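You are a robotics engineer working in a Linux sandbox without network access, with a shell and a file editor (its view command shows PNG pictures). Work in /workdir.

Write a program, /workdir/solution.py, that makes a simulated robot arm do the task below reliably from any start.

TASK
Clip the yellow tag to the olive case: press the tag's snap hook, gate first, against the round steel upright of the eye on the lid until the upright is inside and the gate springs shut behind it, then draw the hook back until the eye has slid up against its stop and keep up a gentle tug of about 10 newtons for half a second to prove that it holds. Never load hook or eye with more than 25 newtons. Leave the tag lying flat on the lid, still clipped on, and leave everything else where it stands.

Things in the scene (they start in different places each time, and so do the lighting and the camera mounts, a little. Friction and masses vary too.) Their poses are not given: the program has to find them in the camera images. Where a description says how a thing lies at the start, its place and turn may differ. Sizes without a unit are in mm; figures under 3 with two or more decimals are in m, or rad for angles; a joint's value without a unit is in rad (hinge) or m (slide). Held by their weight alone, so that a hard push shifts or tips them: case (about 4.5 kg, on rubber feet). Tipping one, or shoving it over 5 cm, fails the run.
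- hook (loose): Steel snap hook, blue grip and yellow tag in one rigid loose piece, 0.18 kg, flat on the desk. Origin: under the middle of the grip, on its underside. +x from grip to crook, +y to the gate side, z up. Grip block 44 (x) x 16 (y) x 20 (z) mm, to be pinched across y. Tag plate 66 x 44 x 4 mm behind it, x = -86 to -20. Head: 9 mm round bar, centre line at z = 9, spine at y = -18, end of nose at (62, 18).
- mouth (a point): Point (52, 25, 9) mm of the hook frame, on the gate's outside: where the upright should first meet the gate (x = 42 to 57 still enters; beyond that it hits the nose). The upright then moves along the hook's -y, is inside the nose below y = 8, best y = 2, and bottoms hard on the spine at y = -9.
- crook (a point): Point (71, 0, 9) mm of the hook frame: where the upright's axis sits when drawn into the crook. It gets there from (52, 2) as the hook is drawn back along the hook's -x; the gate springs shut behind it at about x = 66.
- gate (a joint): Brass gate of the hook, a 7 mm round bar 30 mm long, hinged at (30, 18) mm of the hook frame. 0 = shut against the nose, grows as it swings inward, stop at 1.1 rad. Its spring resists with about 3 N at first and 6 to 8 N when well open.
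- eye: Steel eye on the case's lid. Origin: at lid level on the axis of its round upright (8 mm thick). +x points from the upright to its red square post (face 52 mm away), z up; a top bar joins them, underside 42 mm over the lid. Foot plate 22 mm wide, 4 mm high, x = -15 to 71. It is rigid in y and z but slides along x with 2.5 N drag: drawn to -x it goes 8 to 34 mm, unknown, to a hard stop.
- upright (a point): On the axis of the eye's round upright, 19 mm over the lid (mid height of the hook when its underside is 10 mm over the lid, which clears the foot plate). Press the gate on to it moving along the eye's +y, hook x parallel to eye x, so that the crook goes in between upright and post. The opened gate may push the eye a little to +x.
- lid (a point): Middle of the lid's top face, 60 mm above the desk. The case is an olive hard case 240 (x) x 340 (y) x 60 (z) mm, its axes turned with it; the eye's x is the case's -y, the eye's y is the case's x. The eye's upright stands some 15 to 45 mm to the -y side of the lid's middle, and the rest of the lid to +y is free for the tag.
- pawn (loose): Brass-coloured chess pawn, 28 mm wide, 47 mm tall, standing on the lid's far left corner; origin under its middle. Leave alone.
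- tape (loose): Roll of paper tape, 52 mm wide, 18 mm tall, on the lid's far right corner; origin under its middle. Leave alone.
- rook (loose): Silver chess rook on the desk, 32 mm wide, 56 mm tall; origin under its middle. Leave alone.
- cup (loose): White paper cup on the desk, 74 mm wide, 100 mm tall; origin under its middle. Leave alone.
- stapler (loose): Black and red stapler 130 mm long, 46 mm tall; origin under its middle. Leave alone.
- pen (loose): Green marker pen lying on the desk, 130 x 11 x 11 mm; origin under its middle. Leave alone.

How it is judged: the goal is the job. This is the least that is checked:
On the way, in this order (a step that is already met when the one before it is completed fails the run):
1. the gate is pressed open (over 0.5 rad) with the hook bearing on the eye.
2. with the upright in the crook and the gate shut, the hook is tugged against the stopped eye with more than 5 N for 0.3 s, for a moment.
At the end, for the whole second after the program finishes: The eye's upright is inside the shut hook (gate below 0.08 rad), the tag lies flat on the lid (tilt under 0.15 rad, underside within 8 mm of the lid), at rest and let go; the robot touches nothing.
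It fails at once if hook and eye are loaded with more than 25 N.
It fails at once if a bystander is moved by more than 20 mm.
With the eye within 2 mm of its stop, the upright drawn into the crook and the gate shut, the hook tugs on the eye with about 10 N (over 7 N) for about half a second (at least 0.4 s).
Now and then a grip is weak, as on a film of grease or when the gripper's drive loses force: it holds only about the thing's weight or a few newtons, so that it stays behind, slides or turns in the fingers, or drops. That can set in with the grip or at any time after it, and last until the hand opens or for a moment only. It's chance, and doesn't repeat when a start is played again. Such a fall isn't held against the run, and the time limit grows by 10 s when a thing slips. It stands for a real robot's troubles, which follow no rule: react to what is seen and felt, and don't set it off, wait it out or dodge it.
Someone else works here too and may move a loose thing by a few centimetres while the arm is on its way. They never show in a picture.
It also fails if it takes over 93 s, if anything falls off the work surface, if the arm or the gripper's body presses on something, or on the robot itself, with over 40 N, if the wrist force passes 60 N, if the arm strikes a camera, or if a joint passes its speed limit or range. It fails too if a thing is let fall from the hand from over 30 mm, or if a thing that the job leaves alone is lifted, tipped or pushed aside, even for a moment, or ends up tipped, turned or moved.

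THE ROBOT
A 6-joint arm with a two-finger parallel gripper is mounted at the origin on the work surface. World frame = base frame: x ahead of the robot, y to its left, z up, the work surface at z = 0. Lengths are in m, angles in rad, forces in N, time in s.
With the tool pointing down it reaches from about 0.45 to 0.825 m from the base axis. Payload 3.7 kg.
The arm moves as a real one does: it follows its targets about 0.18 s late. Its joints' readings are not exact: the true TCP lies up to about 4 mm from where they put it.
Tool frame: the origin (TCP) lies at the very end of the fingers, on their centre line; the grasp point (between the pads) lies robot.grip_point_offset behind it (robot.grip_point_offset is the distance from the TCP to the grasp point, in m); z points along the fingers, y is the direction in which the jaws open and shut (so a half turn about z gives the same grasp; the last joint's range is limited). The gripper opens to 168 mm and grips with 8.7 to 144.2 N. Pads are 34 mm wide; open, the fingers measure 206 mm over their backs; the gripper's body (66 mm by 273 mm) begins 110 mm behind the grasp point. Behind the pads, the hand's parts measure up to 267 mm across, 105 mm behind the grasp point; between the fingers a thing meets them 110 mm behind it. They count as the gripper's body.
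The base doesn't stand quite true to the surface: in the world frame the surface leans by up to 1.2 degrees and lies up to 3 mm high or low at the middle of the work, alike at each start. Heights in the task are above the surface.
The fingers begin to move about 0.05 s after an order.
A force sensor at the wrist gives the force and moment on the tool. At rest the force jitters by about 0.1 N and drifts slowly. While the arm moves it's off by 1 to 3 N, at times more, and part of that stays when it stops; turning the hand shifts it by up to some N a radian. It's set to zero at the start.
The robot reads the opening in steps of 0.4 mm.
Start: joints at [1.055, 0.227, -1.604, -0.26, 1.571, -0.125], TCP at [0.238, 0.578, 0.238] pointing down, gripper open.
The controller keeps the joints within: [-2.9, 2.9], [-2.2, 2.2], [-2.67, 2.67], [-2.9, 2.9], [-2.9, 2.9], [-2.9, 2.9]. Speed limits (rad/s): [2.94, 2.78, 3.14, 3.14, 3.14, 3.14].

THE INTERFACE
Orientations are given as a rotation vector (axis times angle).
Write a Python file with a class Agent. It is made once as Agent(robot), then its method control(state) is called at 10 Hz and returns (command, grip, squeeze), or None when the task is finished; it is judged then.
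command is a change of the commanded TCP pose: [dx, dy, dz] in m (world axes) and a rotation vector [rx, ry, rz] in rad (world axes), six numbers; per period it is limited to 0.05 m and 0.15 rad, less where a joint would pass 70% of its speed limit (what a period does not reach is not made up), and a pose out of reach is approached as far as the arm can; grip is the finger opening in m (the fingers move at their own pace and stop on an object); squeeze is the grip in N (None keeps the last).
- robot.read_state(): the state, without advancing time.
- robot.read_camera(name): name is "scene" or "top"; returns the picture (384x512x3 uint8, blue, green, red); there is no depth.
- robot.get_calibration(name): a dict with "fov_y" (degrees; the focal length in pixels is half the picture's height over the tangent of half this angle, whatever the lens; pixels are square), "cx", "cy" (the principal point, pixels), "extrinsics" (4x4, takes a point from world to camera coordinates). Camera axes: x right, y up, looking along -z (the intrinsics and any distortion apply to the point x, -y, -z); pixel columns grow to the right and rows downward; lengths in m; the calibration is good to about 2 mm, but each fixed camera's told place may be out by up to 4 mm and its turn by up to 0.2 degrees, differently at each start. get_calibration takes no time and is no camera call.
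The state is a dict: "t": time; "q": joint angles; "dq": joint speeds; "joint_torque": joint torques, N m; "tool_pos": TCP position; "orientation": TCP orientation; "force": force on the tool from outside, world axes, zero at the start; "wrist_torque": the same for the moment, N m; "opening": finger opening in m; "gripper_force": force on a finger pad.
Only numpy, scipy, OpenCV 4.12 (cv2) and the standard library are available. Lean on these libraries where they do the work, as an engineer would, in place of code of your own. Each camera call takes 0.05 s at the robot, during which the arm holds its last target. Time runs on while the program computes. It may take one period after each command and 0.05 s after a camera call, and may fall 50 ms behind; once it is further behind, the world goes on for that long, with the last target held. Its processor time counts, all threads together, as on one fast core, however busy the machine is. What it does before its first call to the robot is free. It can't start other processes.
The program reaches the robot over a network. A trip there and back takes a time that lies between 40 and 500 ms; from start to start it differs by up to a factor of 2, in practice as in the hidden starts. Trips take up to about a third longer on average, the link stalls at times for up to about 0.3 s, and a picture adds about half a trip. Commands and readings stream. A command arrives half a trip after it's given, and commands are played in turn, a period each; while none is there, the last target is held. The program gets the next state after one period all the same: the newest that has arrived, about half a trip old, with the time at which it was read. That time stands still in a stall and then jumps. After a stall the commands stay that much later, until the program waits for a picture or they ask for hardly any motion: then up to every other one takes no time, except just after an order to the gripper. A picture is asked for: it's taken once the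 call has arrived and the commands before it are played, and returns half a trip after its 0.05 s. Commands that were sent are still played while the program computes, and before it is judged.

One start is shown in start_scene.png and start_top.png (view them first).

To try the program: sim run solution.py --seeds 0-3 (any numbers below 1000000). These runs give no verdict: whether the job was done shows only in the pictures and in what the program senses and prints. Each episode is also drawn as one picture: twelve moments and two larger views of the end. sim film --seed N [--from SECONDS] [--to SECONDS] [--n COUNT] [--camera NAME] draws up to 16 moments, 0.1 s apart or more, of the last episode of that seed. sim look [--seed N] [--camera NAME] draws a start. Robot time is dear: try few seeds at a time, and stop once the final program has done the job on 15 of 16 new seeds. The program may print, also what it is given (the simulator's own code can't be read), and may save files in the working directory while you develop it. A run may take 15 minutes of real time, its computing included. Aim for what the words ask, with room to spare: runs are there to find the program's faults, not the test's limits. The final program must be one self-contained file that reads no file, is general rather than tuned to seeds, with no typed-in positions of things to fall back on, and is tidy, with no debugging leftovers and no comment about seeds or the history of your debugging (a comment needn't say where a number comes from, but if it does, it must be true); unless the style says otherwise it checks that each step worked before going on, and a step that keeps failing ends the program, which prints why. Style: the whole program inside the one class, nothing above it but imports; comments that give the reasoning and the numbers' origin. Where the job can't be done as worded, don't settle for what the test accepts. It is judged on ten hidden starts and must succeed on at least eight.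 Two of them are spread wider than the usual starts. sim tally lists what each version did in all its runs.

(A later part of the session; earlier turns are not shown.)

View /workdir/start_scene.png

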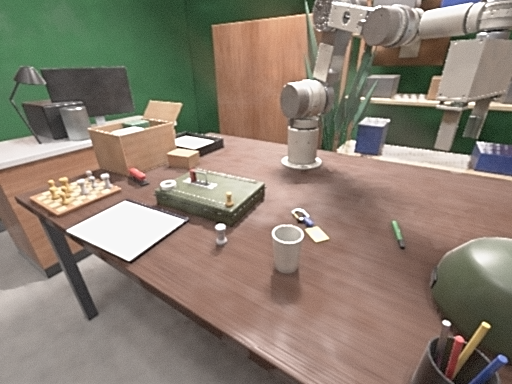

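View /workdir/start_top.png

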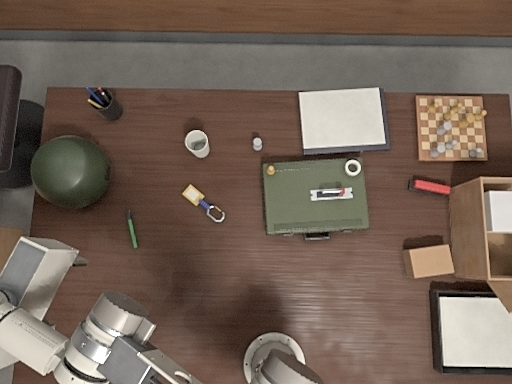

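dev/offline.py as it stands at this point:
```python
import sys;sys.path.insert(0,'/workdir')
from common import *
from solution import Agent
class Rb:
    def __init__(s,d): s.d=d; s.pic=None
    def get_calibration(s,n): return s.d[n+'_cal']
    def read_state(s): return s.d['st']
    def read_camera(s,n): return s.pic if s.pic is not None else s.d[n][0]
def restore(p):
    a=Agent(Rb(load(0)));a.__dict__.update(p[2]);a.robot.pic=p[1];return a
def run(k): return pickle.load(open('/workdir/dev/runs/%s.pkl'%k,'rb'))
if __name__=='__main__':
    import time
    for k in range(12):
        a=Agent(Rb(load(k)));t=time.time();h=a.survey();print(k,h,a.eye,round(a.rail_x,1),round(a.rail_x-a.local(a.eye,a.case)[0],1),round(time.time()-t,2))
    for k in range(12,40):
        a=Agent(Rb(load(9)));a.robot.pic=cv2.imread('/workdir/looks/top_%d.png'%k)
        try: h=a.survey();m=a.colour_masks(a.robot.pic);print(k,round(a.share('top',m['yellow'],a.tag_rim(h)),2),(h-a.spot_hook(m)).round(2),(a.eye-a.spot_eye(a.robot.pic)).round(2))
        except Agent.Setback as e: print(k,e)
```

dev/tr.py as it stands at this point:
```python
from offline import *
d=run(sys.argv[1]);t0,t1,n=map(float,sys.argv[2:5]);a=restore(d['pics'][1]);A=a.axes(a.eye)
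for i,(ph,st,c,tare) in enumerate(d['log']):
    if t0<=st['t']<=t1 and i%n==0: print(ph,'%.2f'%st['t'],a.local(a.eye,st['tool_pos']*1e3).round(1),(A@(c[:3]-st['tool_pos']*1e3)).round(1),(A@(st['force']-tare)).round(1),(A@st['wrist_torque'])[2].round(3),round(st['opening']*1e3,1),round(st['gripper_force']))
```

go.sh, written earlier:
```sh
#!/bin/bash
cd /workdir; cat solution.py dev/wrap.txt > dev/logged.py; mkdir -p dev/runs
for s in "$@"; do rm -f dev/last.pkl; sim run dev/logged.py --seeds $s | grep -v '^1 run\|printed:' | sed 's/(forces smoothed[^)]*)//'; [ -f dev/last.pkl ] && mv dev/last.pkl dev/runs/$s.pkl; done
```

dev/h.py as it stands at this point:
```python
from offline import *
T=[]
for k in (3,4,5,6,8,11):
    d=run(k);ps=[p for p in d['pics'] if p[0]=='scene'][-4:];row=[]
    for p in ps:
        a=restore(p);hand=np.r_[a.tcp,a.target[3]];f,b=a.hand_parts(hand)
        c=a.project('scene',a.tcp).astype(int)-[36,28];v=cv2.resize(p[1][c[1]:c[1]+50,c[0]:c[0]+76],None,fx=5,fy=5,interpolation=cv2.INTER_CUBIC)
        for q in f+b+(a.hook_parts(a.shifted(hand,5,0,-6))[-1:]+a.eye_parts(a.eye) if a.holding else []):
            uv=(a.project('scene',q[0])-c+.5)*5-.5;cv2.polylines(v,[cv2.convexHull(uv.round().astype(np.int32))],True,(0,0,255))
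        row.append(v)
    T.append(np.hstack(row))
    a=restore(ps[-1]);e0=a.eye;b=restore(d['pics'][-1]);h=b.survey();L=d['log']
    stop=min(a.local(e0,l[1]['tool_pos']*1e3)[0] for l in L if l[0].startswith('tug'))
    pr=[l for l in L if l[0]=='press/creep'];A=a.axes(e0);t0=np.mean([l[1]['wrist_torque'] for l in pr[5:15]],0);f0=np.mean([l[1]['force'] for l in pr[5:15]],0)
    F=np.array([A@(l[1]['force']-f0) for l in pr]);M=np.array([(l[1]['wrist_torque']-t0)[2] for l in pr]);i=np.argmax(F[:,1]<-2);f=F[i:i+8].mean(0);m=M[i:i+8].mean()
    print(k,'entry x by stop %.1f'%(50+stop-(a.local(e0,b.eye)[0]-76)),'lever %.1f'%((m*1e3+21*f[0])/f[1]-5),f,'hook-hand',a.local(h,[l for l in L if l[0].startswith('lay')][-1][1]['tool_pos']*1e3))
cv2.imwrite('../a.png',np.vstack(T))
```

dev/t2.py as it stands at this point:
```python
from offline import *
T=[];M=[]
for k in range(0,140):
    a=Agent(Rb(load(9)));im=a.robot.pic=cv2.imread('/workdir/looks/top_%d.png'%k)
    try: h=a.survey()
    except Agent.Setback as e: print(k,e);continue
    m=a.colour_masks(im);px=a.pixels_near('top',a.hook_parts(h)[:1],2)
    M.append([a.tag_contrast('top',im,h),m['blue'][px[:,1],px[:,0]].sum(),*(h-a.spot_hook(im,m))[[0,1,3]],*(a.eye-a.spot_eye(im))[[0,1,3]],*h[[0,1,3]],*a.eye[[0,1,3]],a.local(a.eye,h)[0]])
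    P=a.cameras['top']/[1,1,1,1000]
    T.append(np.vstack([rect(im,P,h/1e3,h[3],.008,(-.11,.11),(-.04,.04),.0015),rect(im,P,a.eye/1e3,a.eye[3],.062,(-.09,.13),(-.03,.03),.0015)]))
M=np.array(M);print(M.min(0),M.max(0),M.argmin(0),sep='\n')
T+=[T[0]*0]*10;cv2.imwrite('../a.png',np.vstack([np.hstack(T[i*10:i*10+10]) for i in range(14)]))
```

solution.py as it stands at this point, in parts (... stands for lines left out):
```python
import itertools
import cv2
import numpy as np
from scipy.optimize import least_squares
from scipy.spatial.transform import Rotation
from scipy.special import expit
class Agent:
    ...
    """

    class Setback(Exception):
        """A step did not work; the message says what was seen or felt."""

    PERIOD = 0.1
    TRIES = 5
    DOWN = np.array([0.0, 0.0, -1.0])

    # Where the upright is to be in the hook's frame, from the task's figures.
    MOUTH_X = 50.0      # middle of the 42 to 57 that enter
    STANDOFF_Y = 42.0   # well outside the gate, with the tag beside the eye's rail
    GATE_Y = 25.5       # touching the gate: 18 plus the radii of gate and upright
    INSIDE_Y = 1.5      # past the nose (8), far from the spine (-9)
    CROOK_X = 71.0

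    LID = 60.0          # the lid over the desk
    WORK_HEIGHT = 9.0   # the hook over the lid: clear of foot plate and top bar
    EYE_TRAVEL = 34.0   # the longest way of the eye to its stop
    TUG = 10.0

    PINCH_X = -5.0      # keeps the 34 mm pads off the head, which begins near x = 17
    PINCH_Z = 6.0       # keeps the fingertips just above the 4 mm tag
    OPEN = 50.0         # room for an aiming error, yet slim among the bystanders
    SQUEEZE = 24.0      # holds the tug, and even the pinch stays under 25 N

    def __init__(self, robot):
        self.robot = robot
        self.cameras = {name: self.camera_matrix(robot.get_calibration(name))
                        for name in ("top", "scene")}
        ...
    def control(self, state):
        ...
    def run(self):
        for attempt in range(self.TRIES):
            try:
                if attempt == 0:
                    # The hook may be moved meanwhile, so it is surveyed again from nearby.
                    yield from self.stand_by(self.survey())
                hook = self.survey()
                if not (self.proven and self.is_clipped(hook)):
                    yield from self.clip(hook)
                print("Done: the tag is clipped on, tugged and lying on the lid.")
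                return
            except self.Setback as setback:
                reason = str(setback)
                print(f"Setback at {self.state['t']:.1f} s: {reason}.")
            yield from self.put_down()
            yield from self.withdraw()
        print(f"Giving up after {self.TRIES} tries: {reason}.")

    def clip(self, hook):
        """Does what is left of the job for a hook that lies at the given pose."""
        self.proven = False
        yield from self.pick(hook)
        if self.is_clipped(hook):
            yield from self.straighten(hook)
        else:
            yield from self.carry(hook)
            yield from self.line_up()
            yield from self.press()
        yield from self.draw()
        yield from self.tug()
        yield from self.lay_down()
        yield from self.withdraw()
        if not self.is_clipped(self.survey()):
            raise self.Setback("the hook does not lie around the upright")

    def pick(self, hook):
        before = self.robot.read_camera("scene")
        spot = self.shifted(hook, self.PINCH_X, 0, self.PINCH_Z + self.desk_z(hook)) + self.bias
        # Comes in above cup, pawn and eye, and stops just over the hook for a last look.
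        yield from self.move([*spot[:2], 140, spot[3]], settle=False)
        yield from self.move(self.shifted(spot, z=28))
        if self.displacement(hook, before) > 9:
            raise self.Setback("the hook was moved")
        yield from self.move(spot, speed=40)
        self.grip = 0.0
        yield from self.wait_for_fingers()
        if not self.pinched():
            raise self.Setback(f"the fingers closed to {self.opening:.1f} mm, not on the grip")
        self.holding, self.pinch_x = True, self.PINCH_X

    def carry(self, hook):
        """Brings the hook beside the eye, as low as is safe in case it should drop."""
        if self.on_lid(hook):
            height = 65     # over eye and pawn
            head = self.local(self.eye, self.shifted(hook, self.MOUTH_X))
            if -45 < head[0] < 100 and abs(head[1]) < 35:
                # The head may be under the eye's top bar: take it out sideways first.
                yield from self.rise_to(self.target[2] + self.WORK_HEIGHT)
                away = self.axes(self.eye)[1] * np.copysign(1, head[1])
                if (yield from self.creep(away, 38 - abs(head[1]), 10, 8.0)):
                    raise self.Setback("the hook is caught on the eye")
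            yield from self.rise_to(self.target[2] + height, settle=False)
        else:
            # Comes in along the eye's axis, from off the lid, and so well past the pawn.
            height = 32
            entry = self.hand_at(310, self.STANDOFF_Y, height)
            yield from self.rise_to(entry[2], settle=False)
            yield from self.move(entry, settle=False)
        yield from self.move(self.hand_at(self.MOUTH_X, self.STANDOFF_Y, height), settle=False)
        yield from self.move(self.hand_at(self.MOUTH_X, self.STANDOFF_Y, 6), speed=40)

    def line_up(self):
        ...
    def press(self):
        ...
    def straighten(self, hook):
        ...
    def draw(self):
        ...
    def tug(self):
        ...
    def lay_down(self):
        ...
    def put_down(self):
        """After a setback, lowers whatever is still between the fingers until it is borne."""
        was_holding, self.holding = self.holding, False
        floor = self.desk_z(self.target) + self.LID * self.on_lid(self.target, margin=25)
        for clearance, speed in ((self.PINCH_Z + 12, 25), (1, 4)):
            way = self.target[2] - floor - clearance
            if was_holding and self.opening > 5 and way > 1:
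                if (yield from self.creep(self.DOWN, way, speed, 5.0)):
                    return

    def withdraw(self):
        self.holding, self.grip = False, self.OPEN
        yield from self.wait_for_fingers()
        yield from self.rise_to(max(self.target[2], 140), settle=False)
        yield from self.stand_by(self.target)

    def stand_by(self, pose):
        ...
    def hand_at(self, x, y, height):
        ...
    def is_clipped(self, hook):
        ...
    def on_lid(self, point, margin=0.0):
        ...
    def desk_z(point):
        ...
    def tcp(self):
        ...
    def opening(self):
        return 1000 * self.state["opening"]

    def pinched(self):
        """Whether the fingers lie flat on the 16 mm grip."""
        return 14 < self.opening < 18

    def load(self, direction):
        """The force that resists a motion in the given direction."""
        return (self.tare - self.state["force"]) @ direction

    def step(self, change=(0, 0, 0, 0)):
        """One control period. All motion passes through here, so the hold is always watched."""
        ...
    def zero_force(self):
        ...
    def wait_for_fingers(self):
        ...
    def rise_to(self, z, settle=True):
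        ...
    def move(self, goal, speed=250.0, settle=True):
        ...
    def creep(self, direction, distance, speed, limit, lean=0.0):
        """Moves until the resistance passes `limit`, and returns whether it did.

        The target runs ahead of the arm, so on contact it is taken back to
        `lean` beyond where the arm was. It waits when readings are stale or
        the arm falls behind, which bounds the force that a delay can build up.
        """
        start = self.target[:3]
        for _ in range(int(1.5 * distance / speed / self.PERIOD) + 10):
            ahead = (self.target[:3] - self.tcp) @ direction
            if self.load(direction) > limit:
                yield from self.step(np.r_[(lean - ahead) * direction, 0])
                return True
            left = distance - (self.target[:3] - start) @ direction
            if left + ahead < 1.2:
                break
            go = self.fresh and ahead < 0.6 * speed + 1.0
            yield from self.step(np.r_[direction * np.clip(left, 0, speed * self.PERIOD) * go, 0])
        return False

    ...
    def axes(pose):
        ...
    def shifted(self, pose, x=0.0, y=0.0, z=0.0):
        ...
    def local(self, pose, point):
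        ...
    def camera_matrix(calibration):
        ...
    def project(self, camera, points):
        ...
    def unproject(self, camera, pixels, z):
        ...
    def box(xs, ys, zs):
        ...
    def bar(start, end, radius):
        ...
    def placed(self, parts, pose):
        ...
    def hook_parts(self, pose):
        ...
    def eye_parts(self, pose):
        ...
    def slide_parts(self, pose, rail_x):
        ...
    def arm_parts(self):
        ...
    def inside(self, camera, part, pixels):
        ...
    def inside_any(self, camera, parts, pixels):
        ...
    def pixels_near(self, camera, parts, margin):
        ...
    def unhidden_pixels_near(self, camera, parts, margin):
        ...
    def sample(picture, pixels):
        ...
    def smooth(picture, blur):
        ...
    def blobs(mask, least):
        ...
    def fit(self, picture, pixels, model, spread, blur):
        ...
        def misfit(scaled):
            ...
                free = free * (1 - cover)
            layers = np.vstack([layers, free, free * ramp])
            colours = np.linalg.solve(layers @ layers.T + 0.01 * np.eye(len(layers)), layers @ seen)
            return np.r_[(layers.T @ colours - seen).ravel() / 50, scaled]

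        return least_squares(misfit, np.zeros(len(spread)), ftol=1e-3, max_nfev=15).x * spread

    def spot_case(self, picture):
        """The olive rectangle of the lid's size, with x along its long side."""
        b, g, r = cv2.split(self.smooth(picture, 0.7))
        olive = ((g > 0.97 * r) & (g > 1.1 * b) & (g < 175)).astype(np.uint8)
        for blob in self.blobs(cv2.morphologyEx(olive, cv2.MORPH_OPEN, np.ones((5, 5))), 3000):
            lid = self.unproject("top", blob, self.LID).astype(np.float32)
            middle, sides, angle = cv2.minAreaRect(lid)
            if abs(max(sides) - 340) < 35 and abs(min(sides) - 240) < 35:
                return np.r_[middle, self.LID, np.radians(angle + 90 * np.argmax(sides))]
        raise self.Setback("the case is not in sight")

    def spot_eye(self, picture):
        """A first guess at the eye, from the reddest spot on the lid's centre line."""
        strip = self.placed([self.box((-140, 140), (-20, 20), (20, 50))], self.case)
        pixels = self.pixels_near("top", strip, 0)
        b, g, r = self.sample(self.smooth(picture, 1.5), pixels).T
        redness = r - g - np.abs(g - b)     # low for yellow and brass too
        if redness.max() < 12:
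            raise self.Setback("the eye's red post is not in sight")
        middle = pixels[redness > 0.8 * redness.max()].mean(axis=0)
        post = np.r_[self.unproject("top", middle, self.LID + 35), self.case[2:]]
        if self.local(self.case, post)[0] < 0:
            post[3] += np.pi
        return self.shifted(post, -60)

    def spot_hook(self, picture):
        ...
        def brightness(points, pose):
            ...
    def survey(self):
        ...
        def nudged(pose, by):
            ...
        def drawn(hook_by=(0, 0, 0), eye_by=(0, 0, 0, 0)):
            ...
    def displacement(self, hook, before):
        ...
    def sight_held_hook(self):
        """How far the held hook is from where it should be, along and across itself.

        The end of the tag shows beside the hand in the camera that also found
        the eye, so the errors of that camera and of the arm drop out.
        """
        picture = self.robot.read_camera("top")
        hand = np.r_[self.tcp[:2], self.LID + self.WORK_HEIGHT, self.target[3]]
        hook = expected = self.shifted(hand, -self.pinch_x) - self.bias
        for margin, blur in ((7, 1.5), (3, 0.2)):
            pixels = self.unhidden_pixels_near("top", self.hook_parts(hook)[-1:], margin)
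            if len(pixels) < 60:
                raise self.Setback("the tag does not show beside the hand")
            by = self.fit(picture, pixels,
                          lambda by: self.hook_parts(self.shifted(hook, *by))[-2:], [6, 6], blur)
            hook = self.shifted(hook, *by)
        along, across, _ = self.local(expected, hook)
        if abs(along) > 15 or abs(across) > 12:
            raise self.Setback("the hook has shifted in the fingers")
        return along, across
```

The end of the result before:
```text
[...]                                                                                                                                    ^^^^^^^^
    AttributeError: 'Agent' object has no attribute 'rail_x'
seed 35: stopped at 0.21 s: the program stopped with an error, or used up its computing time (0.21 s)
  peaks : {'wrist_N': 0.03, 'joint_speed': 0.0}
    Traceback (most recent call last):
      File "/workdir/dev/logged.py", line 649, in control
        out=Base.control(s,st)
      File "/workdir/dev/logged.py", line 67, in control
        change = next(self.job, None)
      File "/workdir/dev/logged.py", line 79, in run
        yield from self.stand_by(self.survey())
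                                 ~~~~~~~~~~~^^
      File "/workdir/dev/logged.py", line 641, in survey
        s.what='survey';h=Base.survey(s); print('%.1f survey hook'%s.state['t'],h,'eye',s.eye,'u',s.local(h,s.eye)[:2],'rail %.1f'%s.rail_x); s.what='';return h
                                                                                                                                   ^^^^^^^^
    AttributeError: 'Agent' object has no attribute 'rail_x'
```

```bash
cd /workdir; sed -i "s/'rail %.1f'%s.rail_x/'eye from lid middle %.1f'%-s.local(s.eye,s.case)[0]/" dev/wrap.txt; dev/go.sh 0 | tee /tmp/o; grep -q Traceback /tmp/o || dev/go.sh 2 8 17 35
```

```text
seed 0: ran (42.43 s, 0.27 s of it while the program computed)
  peaks : {'wrist_N': 11.89, 'joint_speed': 0.27}
    0.0 survey hook [400.66 333.83   0.     4.66] eye [ 532.59 -229.21   60.      4.55] u [555.14 161.96] eye from lid middle 22.1
    1.9 survey hook [400.61 333.67   0.     4.66] eye [ 532.59 -229.22   60.      4.55] u [555.55 160.11] eye from lid middle 22.3
    16.3 held [4.67 6.41] touch dz -0.1
    40.7 survey hook [ 546.4  -149.18   60.      4.54] eye [ 534.77 -219.68   60.      4.54] u [71.45  0.46] eye from lid middle 12.8
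    Done: the tag is clipped on, tugged and lying on the lid.
    stand_by@0:2.2N pick@2:3.5N carry@8:4.2N line_up@13:10.7N press@16:8.2N draw@24:6.1N tug@31:10.4N lay_down@32:6.3N withdraw@36:14.4N @41:2.5N bias [-6.33  1.06]
    tug [ 6.1  7.   8.   8.6  9.   9.5  9.6 10.3 10.1  6.2]
seed 0 drawn, picture: /workdir/pics/film_25_0.png
seed 2: ran (62.64 s, 0.81 s of it while the program computed)
  peaks : {'wrist_N': 11.04, 'joint_speed': 0.24}; upsets: ['hook was moved 19 mm at 4.0 s']
    0.0 survey hook [568.4  254.56   0.     4.27] eye [ 568.02 -110.01   60.      4.47] u [329.32 156.4 ] eye from lid middle 34.6
    2.5 survey hook [568.43 254.57   0.     4.27] eye [ 568.02 -110.04   60.      4.47] u [329.41 156.31] eye from lid middle 34.6
    disp 17.1
    Setback at 6.2 s: the hook was moved.
    9.3 survey hook [585.09 245.65   0.     4.27] eye [ 568.05 -109.99   60.      4.47] u [328.68 136.9 ] eye from lid middle 34.8
    Setback at 15.9 s: the hook slipped in the fingers.
    19.2 survey hook [589.01 242.21   0.     4.23] eye [ 568.05 -109.96   60.      4.47] u [322.32 143.42] eye from lid middle 34.5
    33.2 held [5.01 8.48] touch dz 0.5
    60.9 survey hook [590.61 -16.71  60.     4.47] eye [574.41 -86.79  60.     4.46] u [71.92  0.95] eye from lid middle 10.3
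    Done: the tag is clipped on, tugged and lying on the lid.
    stand_by@0:2.5N pick@2:2.5N withdraw@6:2.6N pick@9:2.4N carry@15:2.0N withdraw@16:2.9N pick@19:2.3N carry@25:3.5N line_up@29:11.3N press@33:7.8N draw@40:6.1N tug@52:10.1N lay_down@53:6.6N withdraw@57:10.3N @61:2.2N bias [-8.24  2.  ]
    tug [ 6.   6.9  7.7  8.6  8.8  9.1  9.4 10.  10.  10.   6.5]
seed 2 drawn, picture: /workdir/pics/film_26_2.png
seed 8: ran (53.19 s, 0.48 s of it while the program computed)
  peaks : {'wrist_N': 11.94, 'joint_speed': 0.43}; upsets: ['hook was moved 16 mm at 3.5 s']
    0.0 survey hook [478.49 345.92   0.     4.05] eye [ 549.37 -178.32   60.      4.89] u [368.7  379.35] eye from lid middle 44.5
    1.9 survey hook [478.52 345.94   0.     4.05] eye [ 549.37 -178.33   60.      4.89] u [368.77 379.32] eye from lid middle 44.5
    disp 17.9
    Setback at 5.6 s: the hook was moved.
    8.5 survey hook [487.66 358.72   0.     4.05] eye [ 549.38 -178.33   60.      4.89] u [385.59 378.89] eye from lid middle 44.4
    22.2 held [5.45 2.74] touch dz 1.5
    51.4 survey hook [532.16 -77.81  60.     4.88] eye [ 544.9  -147.92   60.      4.86] u [71.25  1.21] eye from lid middle 13.7
    Done: the tag is clipped on, tugged and lying on the lid.
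    stand_by@0:2.5N pick@2:2.7N withdraw@6:2.9N pick@8:4.2N carry@14:4.3N line_up@19:4.8N press@22:7.6N draw@29:7.4N tug@42:12.0N lay_down@43:7.5N withdraw@48:5.1N @51:2.3N bias [-2.69 -0.47]
    tug [ 6.1  7.   8.4  9.8 10.8 11.3 11.7 11.7  7.4]
seed 8 drawn, picture: /workdir/pics/film_27_8.png
seed 17: ran (47.05 s, 0.36 s of it while the program computed)
  peaks : {'wrist_N': 11.35, 'joint_speed': 0.42}
    0.0 survey hook [443.46 191.58   0.     3.93] eye [ 578.89 -169.52   60.      4.71] u [162.07 349.95] eye from lid middle 42.0
    2.3 survey hook [443.85 191.95   0.     3.93] eye [ 578.94 -169.56   60.      4.71] u [162.59 350.  ] eye from lid middle 42.3
    15.7 held [-0.38 -1.22] touch dz 1.5
    45.3 survey hook [579.22 -67.76  60.     4.7 ] eye [ 580.21 -139.56   60.      4.69] u [71.78  1.78] eye from lid middle 12.6
    Done: the tag is clipped on, tugged and lying on the lid.
    stand_by@0:3.1N pick@2:2.7N carry@8:5.4N line_up@12:5.4N press@16:7.4N draw@23:5.9N tug@36:11.1N lay_down@37:6.6N withdraw@41:9.3N @45:2.0N bias [ 1.22 -0.01]
    tug [ 5.7  6.6  7.3  8.7  9.7 10.1 10.5 10.9 10.9 11.   6.5]
seed 17 drawn, picture: /workdir/pics/film_28_17.png
seed 35: ran (41.73 s, 0.27 s of it while the program computed)
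  peaks : {'wrist_N': 13.45, 'joint_speed': 0.34}; upsets: ['hook was moved 22 mm at 1.0 s']
    0.0 survey hook [346.62 340.64   0.     4.97] eye [ 555.   -258.19   60.      4.98] u [631.97  51.36] eye from lid middle 24.6
    1.7 survey hook [349.89 318.62   0.     4.96] eye [ 555.   -258.14   60.      4.98] u [609.63  55.45] eye from lid middle 24.6
    16.6 held [5.33 2.65] touch dz -0.3
    40.0 survey hook [ 533.74 -180.04   60.      4.97] eye [ 552.2  -247.83   60.      4.98] u [70.26  0.27] eye from lid middle 13.6
    Done: the tag is clipped on, tugged and lying on the lid.
    stand_by@0:2.5N pick@2:2.9N carry@7:3.4N line_up@13:14.4N press@17:7.7N draw@24:6.8N tug@31:11.5N lay_down@32:3.4N withdraw@36:10.5N @40:1.9N bias [-2.55 -0.7 ]
    tug [ 5.4  6.7  8.8  9.8 11.1 11.2 11.4 11.4 10.5]
seed 35 drawn, picture: /workdir/pics/film_29_35.png
```

```bash
cd /workdir/dev; cat > h.py <<'E'
from offline import *
T=[]
for k in sys.argv[1:]:
    d=run(k);L=d['log'];P=[p for p in d['pics'] if p[0]=='top' and p[2]['holding']]
    if not P: continue
    p=P[-1];a=restore(p);v=a.sight_held_hook();t=a.state['t']
    hook=a.shifted(a.shifted(np.r_[a.tcp[:2],69,a.target[3]],-a.pinch_x)-a.bias,*v)
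    c=a.project('top',hook[:3]).astype(int)-[38,20];im=cv2.resize(p[1][c[1]:c[1]+40,c[0]:c[0]+48],None,fx=8,fy=8,interpolation=cv2.INTER_CUBIC)
    for q in a.hook_parts(hook)[-2:]: cv2.polylines(im,[cv2.convexHull(((a.project('top',q[0])-c+.5)*8-.5).round().astype(np.int32))],True,(0,0,255))
    for u in a.unhidden_pixels_near('top',a.hook_parts(hook)[-1:],3): cv2.circle(im,tuple(int(x) for x in (u-c)*8+4),0,(255,0,0))
    cv2.putText(im,k,(5,25),0,.8,(255,255,255));T.append(im)
    a.pinch_x-=v[0];a.bias[:3]-=v[1]*a.axes(a.eye)[1];A=a.axes(a.eye)
    b=restore(d['pics'][-1]);b.survey()
    g=[l for l in L if l[0]=='press/creep' and l[1]['t']>t and (l[3]-l[1]['force'])@A[1]>1.8]
    s=[l for l in L if l[0].startswith('tug')]
    if g and s: print(k,np.round(v,1),'gate felt at y err %.1f'%a.local(a.hand_at(50,25.5,0),g[0][1]['tool_pos']*1e3)[1],'F %.1f'%np.mean([(l[3]-l[1]['force'])@A[1] for l in g[:8]]),'entry x %.1f'%(50+a.local(a.hand_at(71,0,0),s[-1][1]['tool_pos']*1e3)[0]-a.local(a.eye,b.eye)[0]),'side force in tug',(A@(s[-3][1]['force']-s[-3][3])).round(1))
T+=[T[0]*0]*3;cv2.imwrite('../a.png',np.vstack([np.hstack(T[i*4:i*4+4]) for i in range(len(T)//4)]))
E
python3 h.py 0 2 8 17 35; python3 tr.py 2 14.3 16.2 1
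```

View /workdir/a.png

```text
0 [4.7 6.4] gate felt at y err 0.9 F 4.0 entry x 47.6 side force in tug [ 9.6  0.6 -1.3]
2 [5.  8.5] gate felt at y err 1.1 F 4.7 entry x 47.8 side force in tug [10.   0.4 -1. ]
8 [5.4 2.7] gate felt at y err 1.7 F 4.2 entry x 47.9 side force in tug [11.3  1.  -2.4]
17 [-0.4 -1.2] gate felt at y err 1.1 F 4.1 entry x 48.1 side force in tug [10.9  0.1 -1.8]
35 [5.3 2.6] gate felt at y err 0.9 F 4.0 entry x 47.5 side force in tug [11.4  0.9 -1.2]
pick/wait_for_fingers 14.38 [-355.   -66.1  -54.9] [ 0.5 -0.2 -0.9] [0.2 0.2 0.1] 0.007 50.1 0
pick/wait_for_fingers 14.48 [-355.1  -65.9  -54.8] [ 0.5 -0.3 -1. ] [ 0.2 -0.   0.1] -0.002 50.1 0
pick/wait_for_fingers 14.58 [-355.1  -65.9  -54.7] [ 0.6 -0.4 -1.1] [-0.   0.1 -0. ] -0.001 49.4 0
pick/wait_for_fingers 14.68 [-355.1  -66.   -54.9] [ 0.5 -0.3 -0.9] [ 0.1  0.3 -0. ] -0.002 38.1 0
pick/wait_for_fingers 14.78 [-355.   -66.   -55.1] [ 0.5 -0.2 -0.7] [ 0.3 -0.  -0.2] -0.024 22.8 0
pick/wait_for_fingers 14.88 [-355.   -66.   -55.1] [ 0.5 -0.2 -0.7] [ 0.2 -0.2  0.5] -0.013 15.7 24
pick/wait_for_fingers 14.98 [-355.   -66.   -55.1] [ 0.5 -0.3 -0.7] [ 0.2 -0.2  0.9] -0.001 15.7 24
pick/wait_for_fingers 15.08 [-355.   -66.   -55.1] [ 0.5 -0.2 -0.7] [ 0.  -0.4  0.6] 0.007 16.1 6
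pick/wait_for_fingers 15.18 [-355.   -66.   -55.2] [ 0.4 -0.2 -0.6] [-0.1 -0.1  0.4] -0.01 16.1 5
carry/rise_to 15.28 [-355.   -66.   -55.2] [ 0.4 -0.2  2.2] [ 0.  -0.   0.5] -0.01 16.1 5
carry/rise_to 15.38 [-355.   -66.   -55.2] [ 0.4 -0.2 10.2] [-0.1  0.1  0.4] -0.013 16.1 5
carry/rise_to 15.47 [-355.   -66.   -55.2] [ 0.4 -0.2 22.5] [ 0.1 -0.   0.5] 0.005 16.1 5
carry/rise_to 15.58 [-354.9  -66.2  -55.1] [ 0.3 -0.  37.4] [-0.2  0.4 -0.5] 0.006 16.1 5
carry/rise_to 15.68 [-354.3  -67.1  -53.4] [-0.2  0.9 51.6] [-0.4  0.7 -1.9] 0.006 16.1 5
carry/rise_to 15.78 [-354.   -67.8  -45.6] [-0.6  1.5 58.9] [-0.  -0.4 -1. ] 0.009 16.1 5
withdraw/wait_for_fingers 15.88 [-354.3  -67.2  -34.1] [-0.2  0.9 47.4] [-0.3 -0.2 -0.2] 0.001 4.9 0
withdraw/wait_for_fingers 15.97 [-354.8  -66.3  -18.8] [ 0.3  0.  32.1] [ 0.3  1.4 -0.3] 0.005 0.7 0
withdraw/wait_for_fingers 16.08 [-355.1  -65.8   -1.8] [ 0.6 -0.4 15.1] [-0.2 -0.4  0.5] 0.002 0.7 0
withdraw/wait_for_fingers 16.18 [-355.8  -64.5   11.3] [ 1.3 -1.7  2. ] [-0.1 -0.1  2.5] 0.006 11.2 0
```

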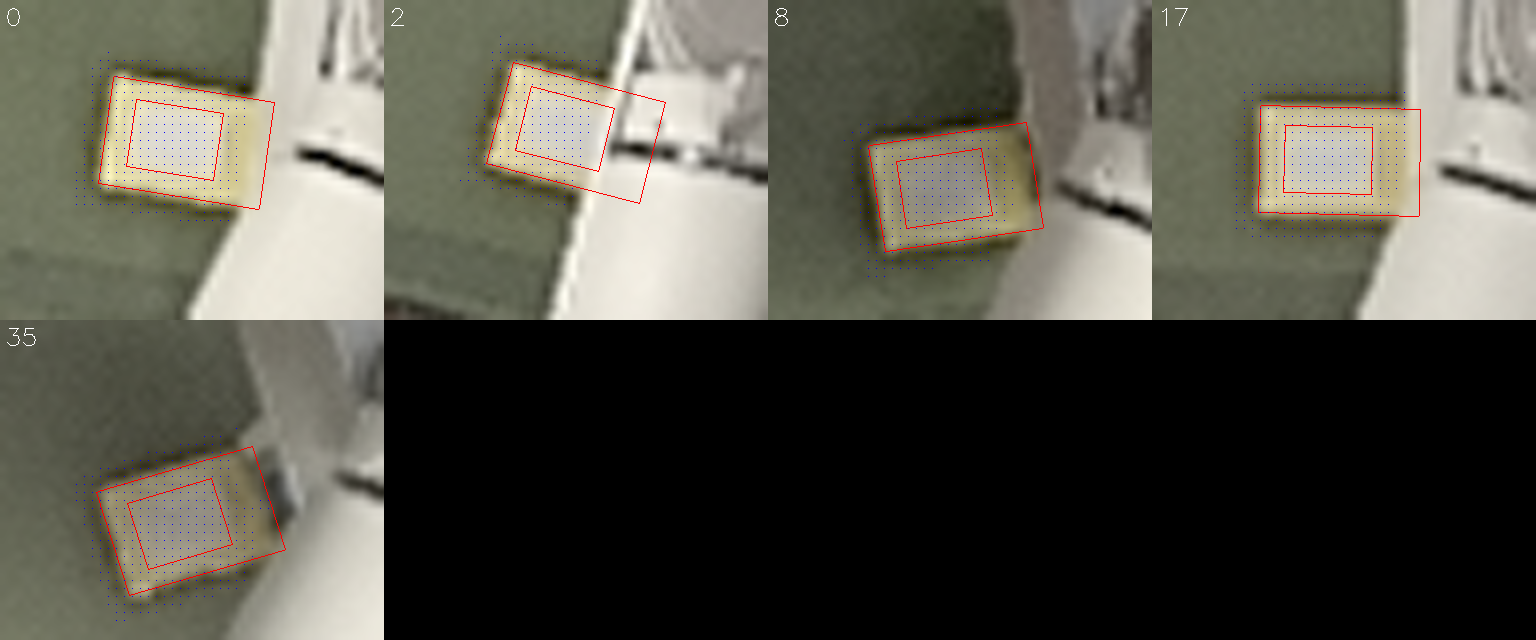

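```bash
cd /workdir/dev; cat > k2.py <<'E'
from offline import *
import glob
from scipy.optimize import fsolve
L=sum([pickle.load(open(f,'rb'))['log'] for f in glob.glob('runs/*.pkl')],[]);L=[l for l in L if abs(l[1]['dq']).max()<.03]
q=np.array([l[1]['q'] for l in L]);X=np.array([l[1]['tool_pos'] for l in L])
r=X[:,0]*np.cos(q[:,0])+X[:,1]*np.sin(q[:,0]);i=np.argmin(r);print('closest so far',np.hypot(*X[i,:2]),X[i],q[i],q.min(0),q.max(0))
a=q[:,1];b=q[:,1]-q[:,2];A=np.c_[np.ones(len(a)),np.exp(-1j*a),np.exp(-1j*b)];c=np.linalg.lstsq(A,r+1j*X[:,2],rcond=None)[0];print(c,np.abs(A@c-r-1j*X[:,2]).max())
for z in(0.006,.07,.1,.14):
  w=lambda v:c[0]+c[1]*np.exp(-1j*v)+c[2]*np.exp(-1j*(v+2.67));v=fsolve(lambda v:w(v).imag-z,0.1);print(z,'min radius',np.hypot(w(v).real,.078))
R=[]
for k in range(140):
    a=Agent(Rb(load(9)));im=cv2.imread('/workdir/looks/top_%d.png'%k);a.case=a.spot_case(im);a.eye=a.spot_eye(im);h=a.spot_hook(im)
    e=a.hand_at(310,45,32);p=a.hand_at(50,45,9)
    R.append([np.hypot(*h[:2]),min(np.hypot(*(u+(v-u)*t)[:2]) for u,v in((h,e),(e,p)) for t in np.linspace(0,1,20)),np.hypot(*p[:2]),*a.local(a.eye,h)[:2]])
R=np.array(R);print(np.sort(R,0)[:8].T,np.argsort(R,0)[:8].T,R.max(0),R.argmax(0),sep='\n')
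E
python3 k2.py
```

```text
closest so far 0.4498166030816394 [0.4387 0.0996 0.0963] [ 0.049  -0.0404 -2.4129 -0.801   1.5707 -1.5171] [-0.5513 -0.0408 -2.413  -1.1843  1.5659 -2.3914] [ 1.0549  0.7447 -1.605  -0.2595  1.5749 -0.0721]
[ 0.2305-0.0043j -0.0002+0.3347j -0.0001+0.3254j] 0.0013920717409570114
0.006 min radius [0.3923]
0.07 min radius [0.374]
0.1 min radius [0.353]
0.14 min radius [0.2959]
Traceback (most recent call last):
  File "/workdir/dev/k2.py", line 12, in <module>
    a=Agent(Rb(load(9)));im=cv2.imread('/workdir/looks/top_%d.png'%k);a.case=a.spot_case(im);a.eye=a.spot_eye(im);h=a.spot_hook(im)
                                                                                                   ~~~~~~~~~~^^^^
  File "/workdir/solution.py", line 518, in spot_eye
    raise self.Setback("the eye's red post is not in sight")
solution.Agent.Setback: the eye's red post is not in sight
```

```bash
cd /workdir/dev; cat > r.py <<'E'
from offline import *
R=[]
for k in range(140):
    a=Agent(Rb(load(9)));im=cv2.imread('/workdir/looks/top_%d.png'%k);a.case=a.spot_case(im)
    px=a.pixels_near("top",a.placed([a.box((-140,140),(-20,20),(20,50))],a.case),0);b,g,r=a.sample(a.smooth(im,1.5),px).T
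    lid=a.sample(a.smooth(im,.7),a.pixels_near('top',a.placed([a.box((-140,140),(40,70),(0,1)),a.box((-140,140),(-40,-70),(0,1))],a.case),0))
    R.append([(r-g).max(),(r-g-abs(g-b)).max(),np.percentile(lid[:,1]/lid[:,2],10),np.percentile(lid[:,1]/lid[:,0],10),-np.percentile(lid[:,1],90)])
R=np.array(R);print(np.sort(R,0)[:8].T,np.argsort(R,0)[:8].T,np.median(R,0),sep='\n')
ks=[*np.argsort(R[:,1])[:3],*np.argsort(R[:,3])[:2],np.argmin(R[:,2])]
T=[cv2.resize(cv2.imread('/workdir/looks/top_%d.png'%k)[130:270,240:410],None,fx=3,fy=3) for k in ks];cv2.imwrite('../a.png',np.vstack([np.hstack(T[:3]),np.hstack(T[3:])]))
E
python3 r.py
```

View /workdir/a.png

```text
[[   0.9791   17.1325   25.1027   31.1179   32.0536   33.1575   33.5076   34.1555]
 [  -1.9221   14.8345   23.2981   27.887    28.7709   29.3371   29.5656   30.0377]
 [   0.9675    0.9998    1.0027    1.005     1.006     1.0089    1.0092    1.0095]
 [   1.0723    1.0878    1.091     1.1145    1.1206    1.1222    1.123     1.1233]
 [-171.8255 -155.3849 -154.4506 -154.2686 -148.6415 -148.0328 -147.7562 -147.6358]]
[[ 21  98  84  25   1  60  23  26]
 [ 21  98  84   1  38  68  25 103]
 [ 21  98 116  39  84  71  54  41]
 [ 98  21  84  39  60  25 137  30]
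 [ 98  39 137  84  21  15  25  30]]
[  44.7388   42.1654    1.0307    1.196  -126.9801]
```

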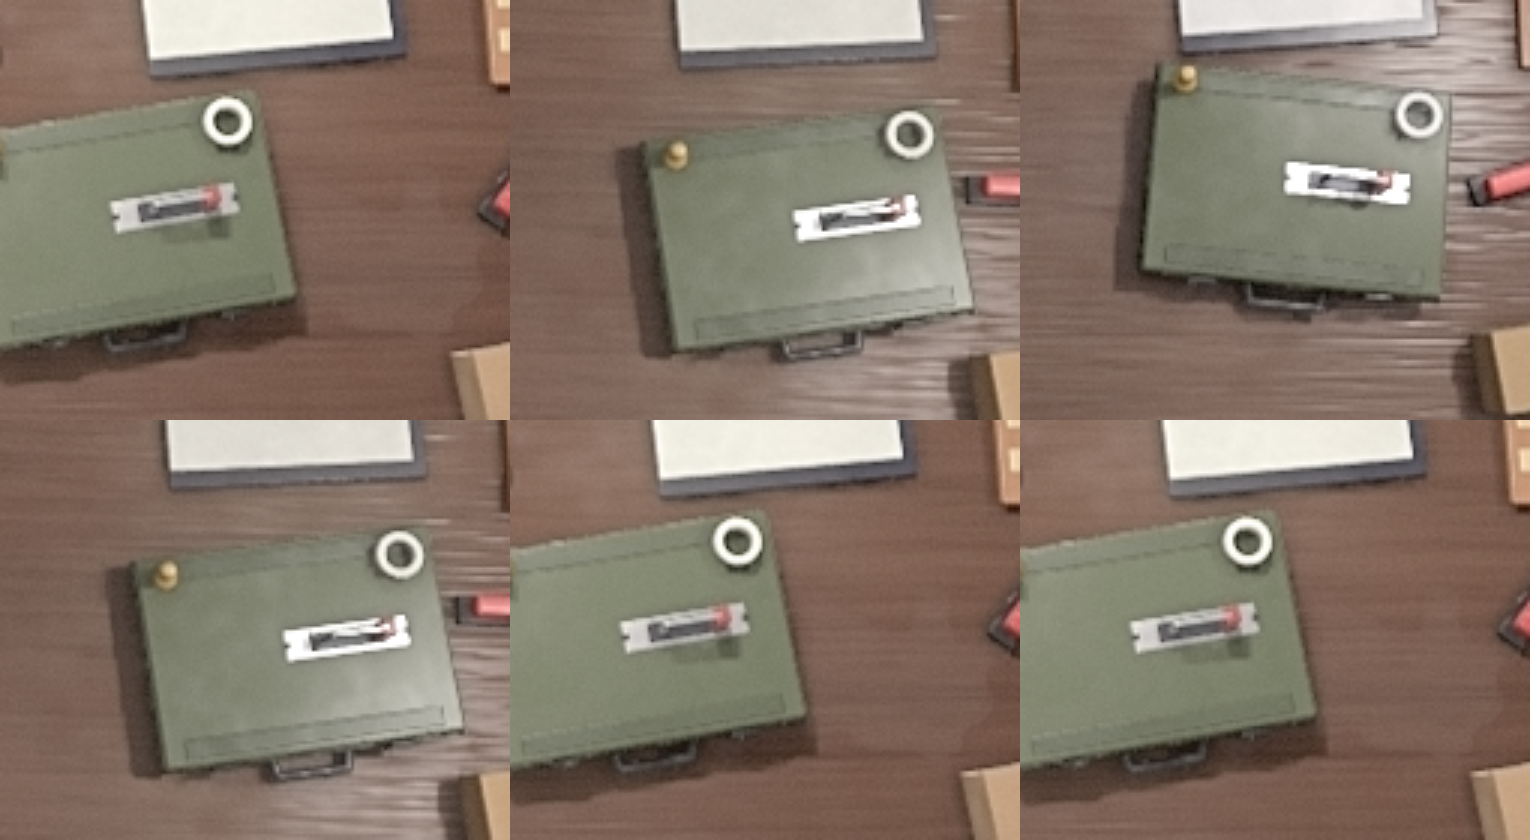

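```bash
cd /workdir; python3 - <<'E'
s=open('solution.py').read()
def rep(a,b):
    global s
    assert s.count(a)==1,(s.count(a),a); s=s.replace(a,b)
a=s.index('    def spot_case');b=s.index('    def spot_eye')
s=s[:a]+'''    def spot_case(self, picture):
        """The olive region that is most like the 340 x 240 lid, with x along its long side."""
        b, g, r = cv2.split(self.smooth(picture, 0.7))
        best, best_error = None, 80
        for tint in (1.1, 1.04):    # glare pales the olive
            olive = ((g > 0.97 * r) & (g > tint * b) & (g < 190)).astype(np.uint8)
            for blob in self.blobs(cv2.morphologyEx(olive, cv2.MORPH_OPEN, np.ones((5, 5))), 3000):
                outline = cv2.convexHull(self.unproject("top", blob, self.LID).astype(np.float32))
                middle, sides, angle = cv2.minAreaRect(outline)
                unfilled = 1 - cv2.contourArea(outline) / np.prod(sides)    # 0.21 if round
                error = abs(max(sides) - 340) + abs(min(sides) - 240) + 300 * unfilled
                if error < best_error:
                    best = np.r_[middle, self.LID, np.radians(angle + 90 * np.argmax(sides))]
                    best_error = error
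        if best is None:
            raise self.Setback("the case is not in sight")
        return best

'''+s[b:]
rep('self.smooth(picture, 1.5), pixels).T','self.smooth(picture, 1.2), pixels).T')
rep('redness.max() < 12','redness.max() < 8');rep('redness > 0.8 * redness.max()','redness > 0.6 * redness.max()')
rep('MOUTH_X = 50.0      # middle of the 42 to 57 that enter','MOUTH_X = 51.0      # near the middle of the 42 to 57 that enter')
rep('STANDOFF_Y = 42.0','STANDOFF_Y = 44.0');rep('abs(along) > 15 or abs(across) > 12','max(abs(along), abs(across)) > 16')
rep('OPEN = 50.0 ','OPEN = 60.0 ')
rep('''            entry = self.hand_at(310, self.STANDOFF_Y, height)
''','''            entry = self.hand_at(310, self.STANDOFF_Y, height)
            entry[:2] *= max(1, self.INNER_REACH / np.hypot(*entry[:2]))
''')
rep('''    DOWN = np.array([0.0, 0.0, -1.0])
''','''    DOWN = np.array([0.0, 0.0, -1.0])
    INNER_REACH = 410.0     # at the lid's height the elbow's range ends near 375 from the base
''')
rep('''        if not self.pinched():
            raise self.Setback(f"the fingers closed to {self.opening:.1f} mm, not on the grip")
        self.holding, self.pinch_x = True, self.PINCH_X
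''','''        if not self.pinched():
            if 18 <= self.opening < 30:
                self.bias = self.bias - np.r_[4 * self.axes(hook)[0], 0]    # caught the head's neck
            raise self.Setback(f"the fingers closed to {self.opening:.1f} mm, not on the grip")
        self.holding, self.pinch_x = True, self.PINCH_X
        self.check_squeeze()
''')
rep('''    def load(self, direction):''','''    def check_squeeze(self):
        if self.holding and self.state["gripper_force"] < self.SQUEEZE / 2:
            raise self.Setback("the grip has gone weak")

    def load(self, direction):''')
rep('''            left = distance - ''','''            self.check_squeeze()
            left = distance - ''')
a=s.index('        was_holding, self.holding');b=s.index('    def withdraw')
s=s[:a]+'''        if not self.holding:
            return
        self.holding = False
        for _ in range(4):      # time for the arm to stop, and for empty fingers to shut
            yield from self.step()
        floor = self.desk_z(self.target) + self.LID * self.on_lid(self.target, margin=25)
        for clearance, speed in ((self.PINCH_Z + 15, 25), (self.PINCH_Z, 4)):
            way = self.target[2] - floor - clearance
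            if self.opening > 2.5 and way > 1 and (yield from self.creep(self.DOWN, way, speed, 5.0)):
                return

'''+s[b:]
rep('''                return

    def creep''','''                return
        if settle and self.fresh and np.linalg.norm(self.tcp - goal[:3]) > 3:
            self.target[:3] = self.tcp      # what the arm could not follow is not made up
            raise self.Setback("the arm did not arrive")

    def creep''')
rep('''                    yield from self.stand_by(self.survey())
''','''                    yield from self.stand_by(self.survey())
                else:
                    yield from self.stand_by(self.target)
''')
rep('''            yield from self.withdraw()
        print''','''            yield from self.let_go()
        print''')
rep('''        yield from self.withdraw()
        if not''','''        yield from self.let_go()
        yield from self.stand_by(self.target)
        if not''')
rep('def withdraw','def let_go')
rep('''settle=False)
        yield from self.stand_by(self.target)
''','''settle=False)
''')
open('solution.py','w').write(s)
E
cd dev; python3 k2.py | tail -12; sed -i "s/m=a.colour_masks(im);px=.*/pass/; s/a.tag_contrast('top',im,h),m\['blue'\]\[px\[:,1\],px\[:,0\]\].sum(),/-a.local(a.eye,a.case)[0],a.local(a.eye,a.case)[1],/; s/spot_hook(im,m)/spot_hook(im)/" t2.py; OMP_NUM_THREADS=1 python3 t2.py
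cd ..; for s in $(seq 140 279); do p=$(sim look --seed $s --camera top | sed 's/picture: //'); mv $p looks/top_$s.png; done; cd dev; sed 's/range(0,140)/range(140,280)/' t2.py > t3.py;  OMP_NUM_THREADS=1 python3 t3.py
```

View /workdir/a.png

```text
[[ 483.8353  484.7781  491.8272  492.1415  494.9652  496.7351  508.3834  511.6074]
 [ 363.1656  376.8704  387.5507  388.5916  393.5774  396.439   397.7158  403.341 ]
 [ 397.5027  404.2169  409.2589  412.6092  415.7584  419.2743  425.593   427.6165]
 [-710.2726 -708.9441 -700.4056 -674.5048 -673.3419 -670.1667 -661.6908 -650.701 ]
 [-272.8922 -261.7775 -242.4199 -241.5099 -236.4846 -229.8562 -223.9453 -223.5185]]
[[ 58  35  90 138  13  17  38 119]
 [133  60 116 126  34 129 108  61]
 [133  34 108 117  14  61  12 111]
 [ 60  26  92  32  36  44  98 107]
 [ 10 139   4  51  47   7  15   0]]
[ 728.1499  564.332   594.5038 -328.619   155.3615]
[ 84  47 115 119 116]
[  20.8792   -5.7135   -2.0185    2.0196   -0.0605   -1.8715    0.0476   -0.0296  349.4736  174.4531    3.8892  432.5721 -316.1327    4.3812 -712.2489]
[  49.4691    0.5232    4.0899    5.6737    0.0547    3.5901    5.8388    0.02    626.2257  449.695     5.205   608.2277  -31.1716    4.9982 -328.2285]
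[112  46 132  25  66  68  27 137  35  17  17 108 115  94  26]
[  19.1306   -6.9166   -2.5338    2.2315   -0.0568   -1.728    -0.7264   -0.0235  356.6996  152.0695    3.8858  408.0246 -288.4995    4.3745 -690.4618]
[  47.2783    0.5781    3.8492    5.5361    0.0662    3.7501    5.9925    0.0231  607.2411  457.6635    5.2007  619.3374   -2.9441    4.9842 -287.8987]
[ 64  87  63  30 100 129 115 135  75  56  30  42   6 127  26]
```

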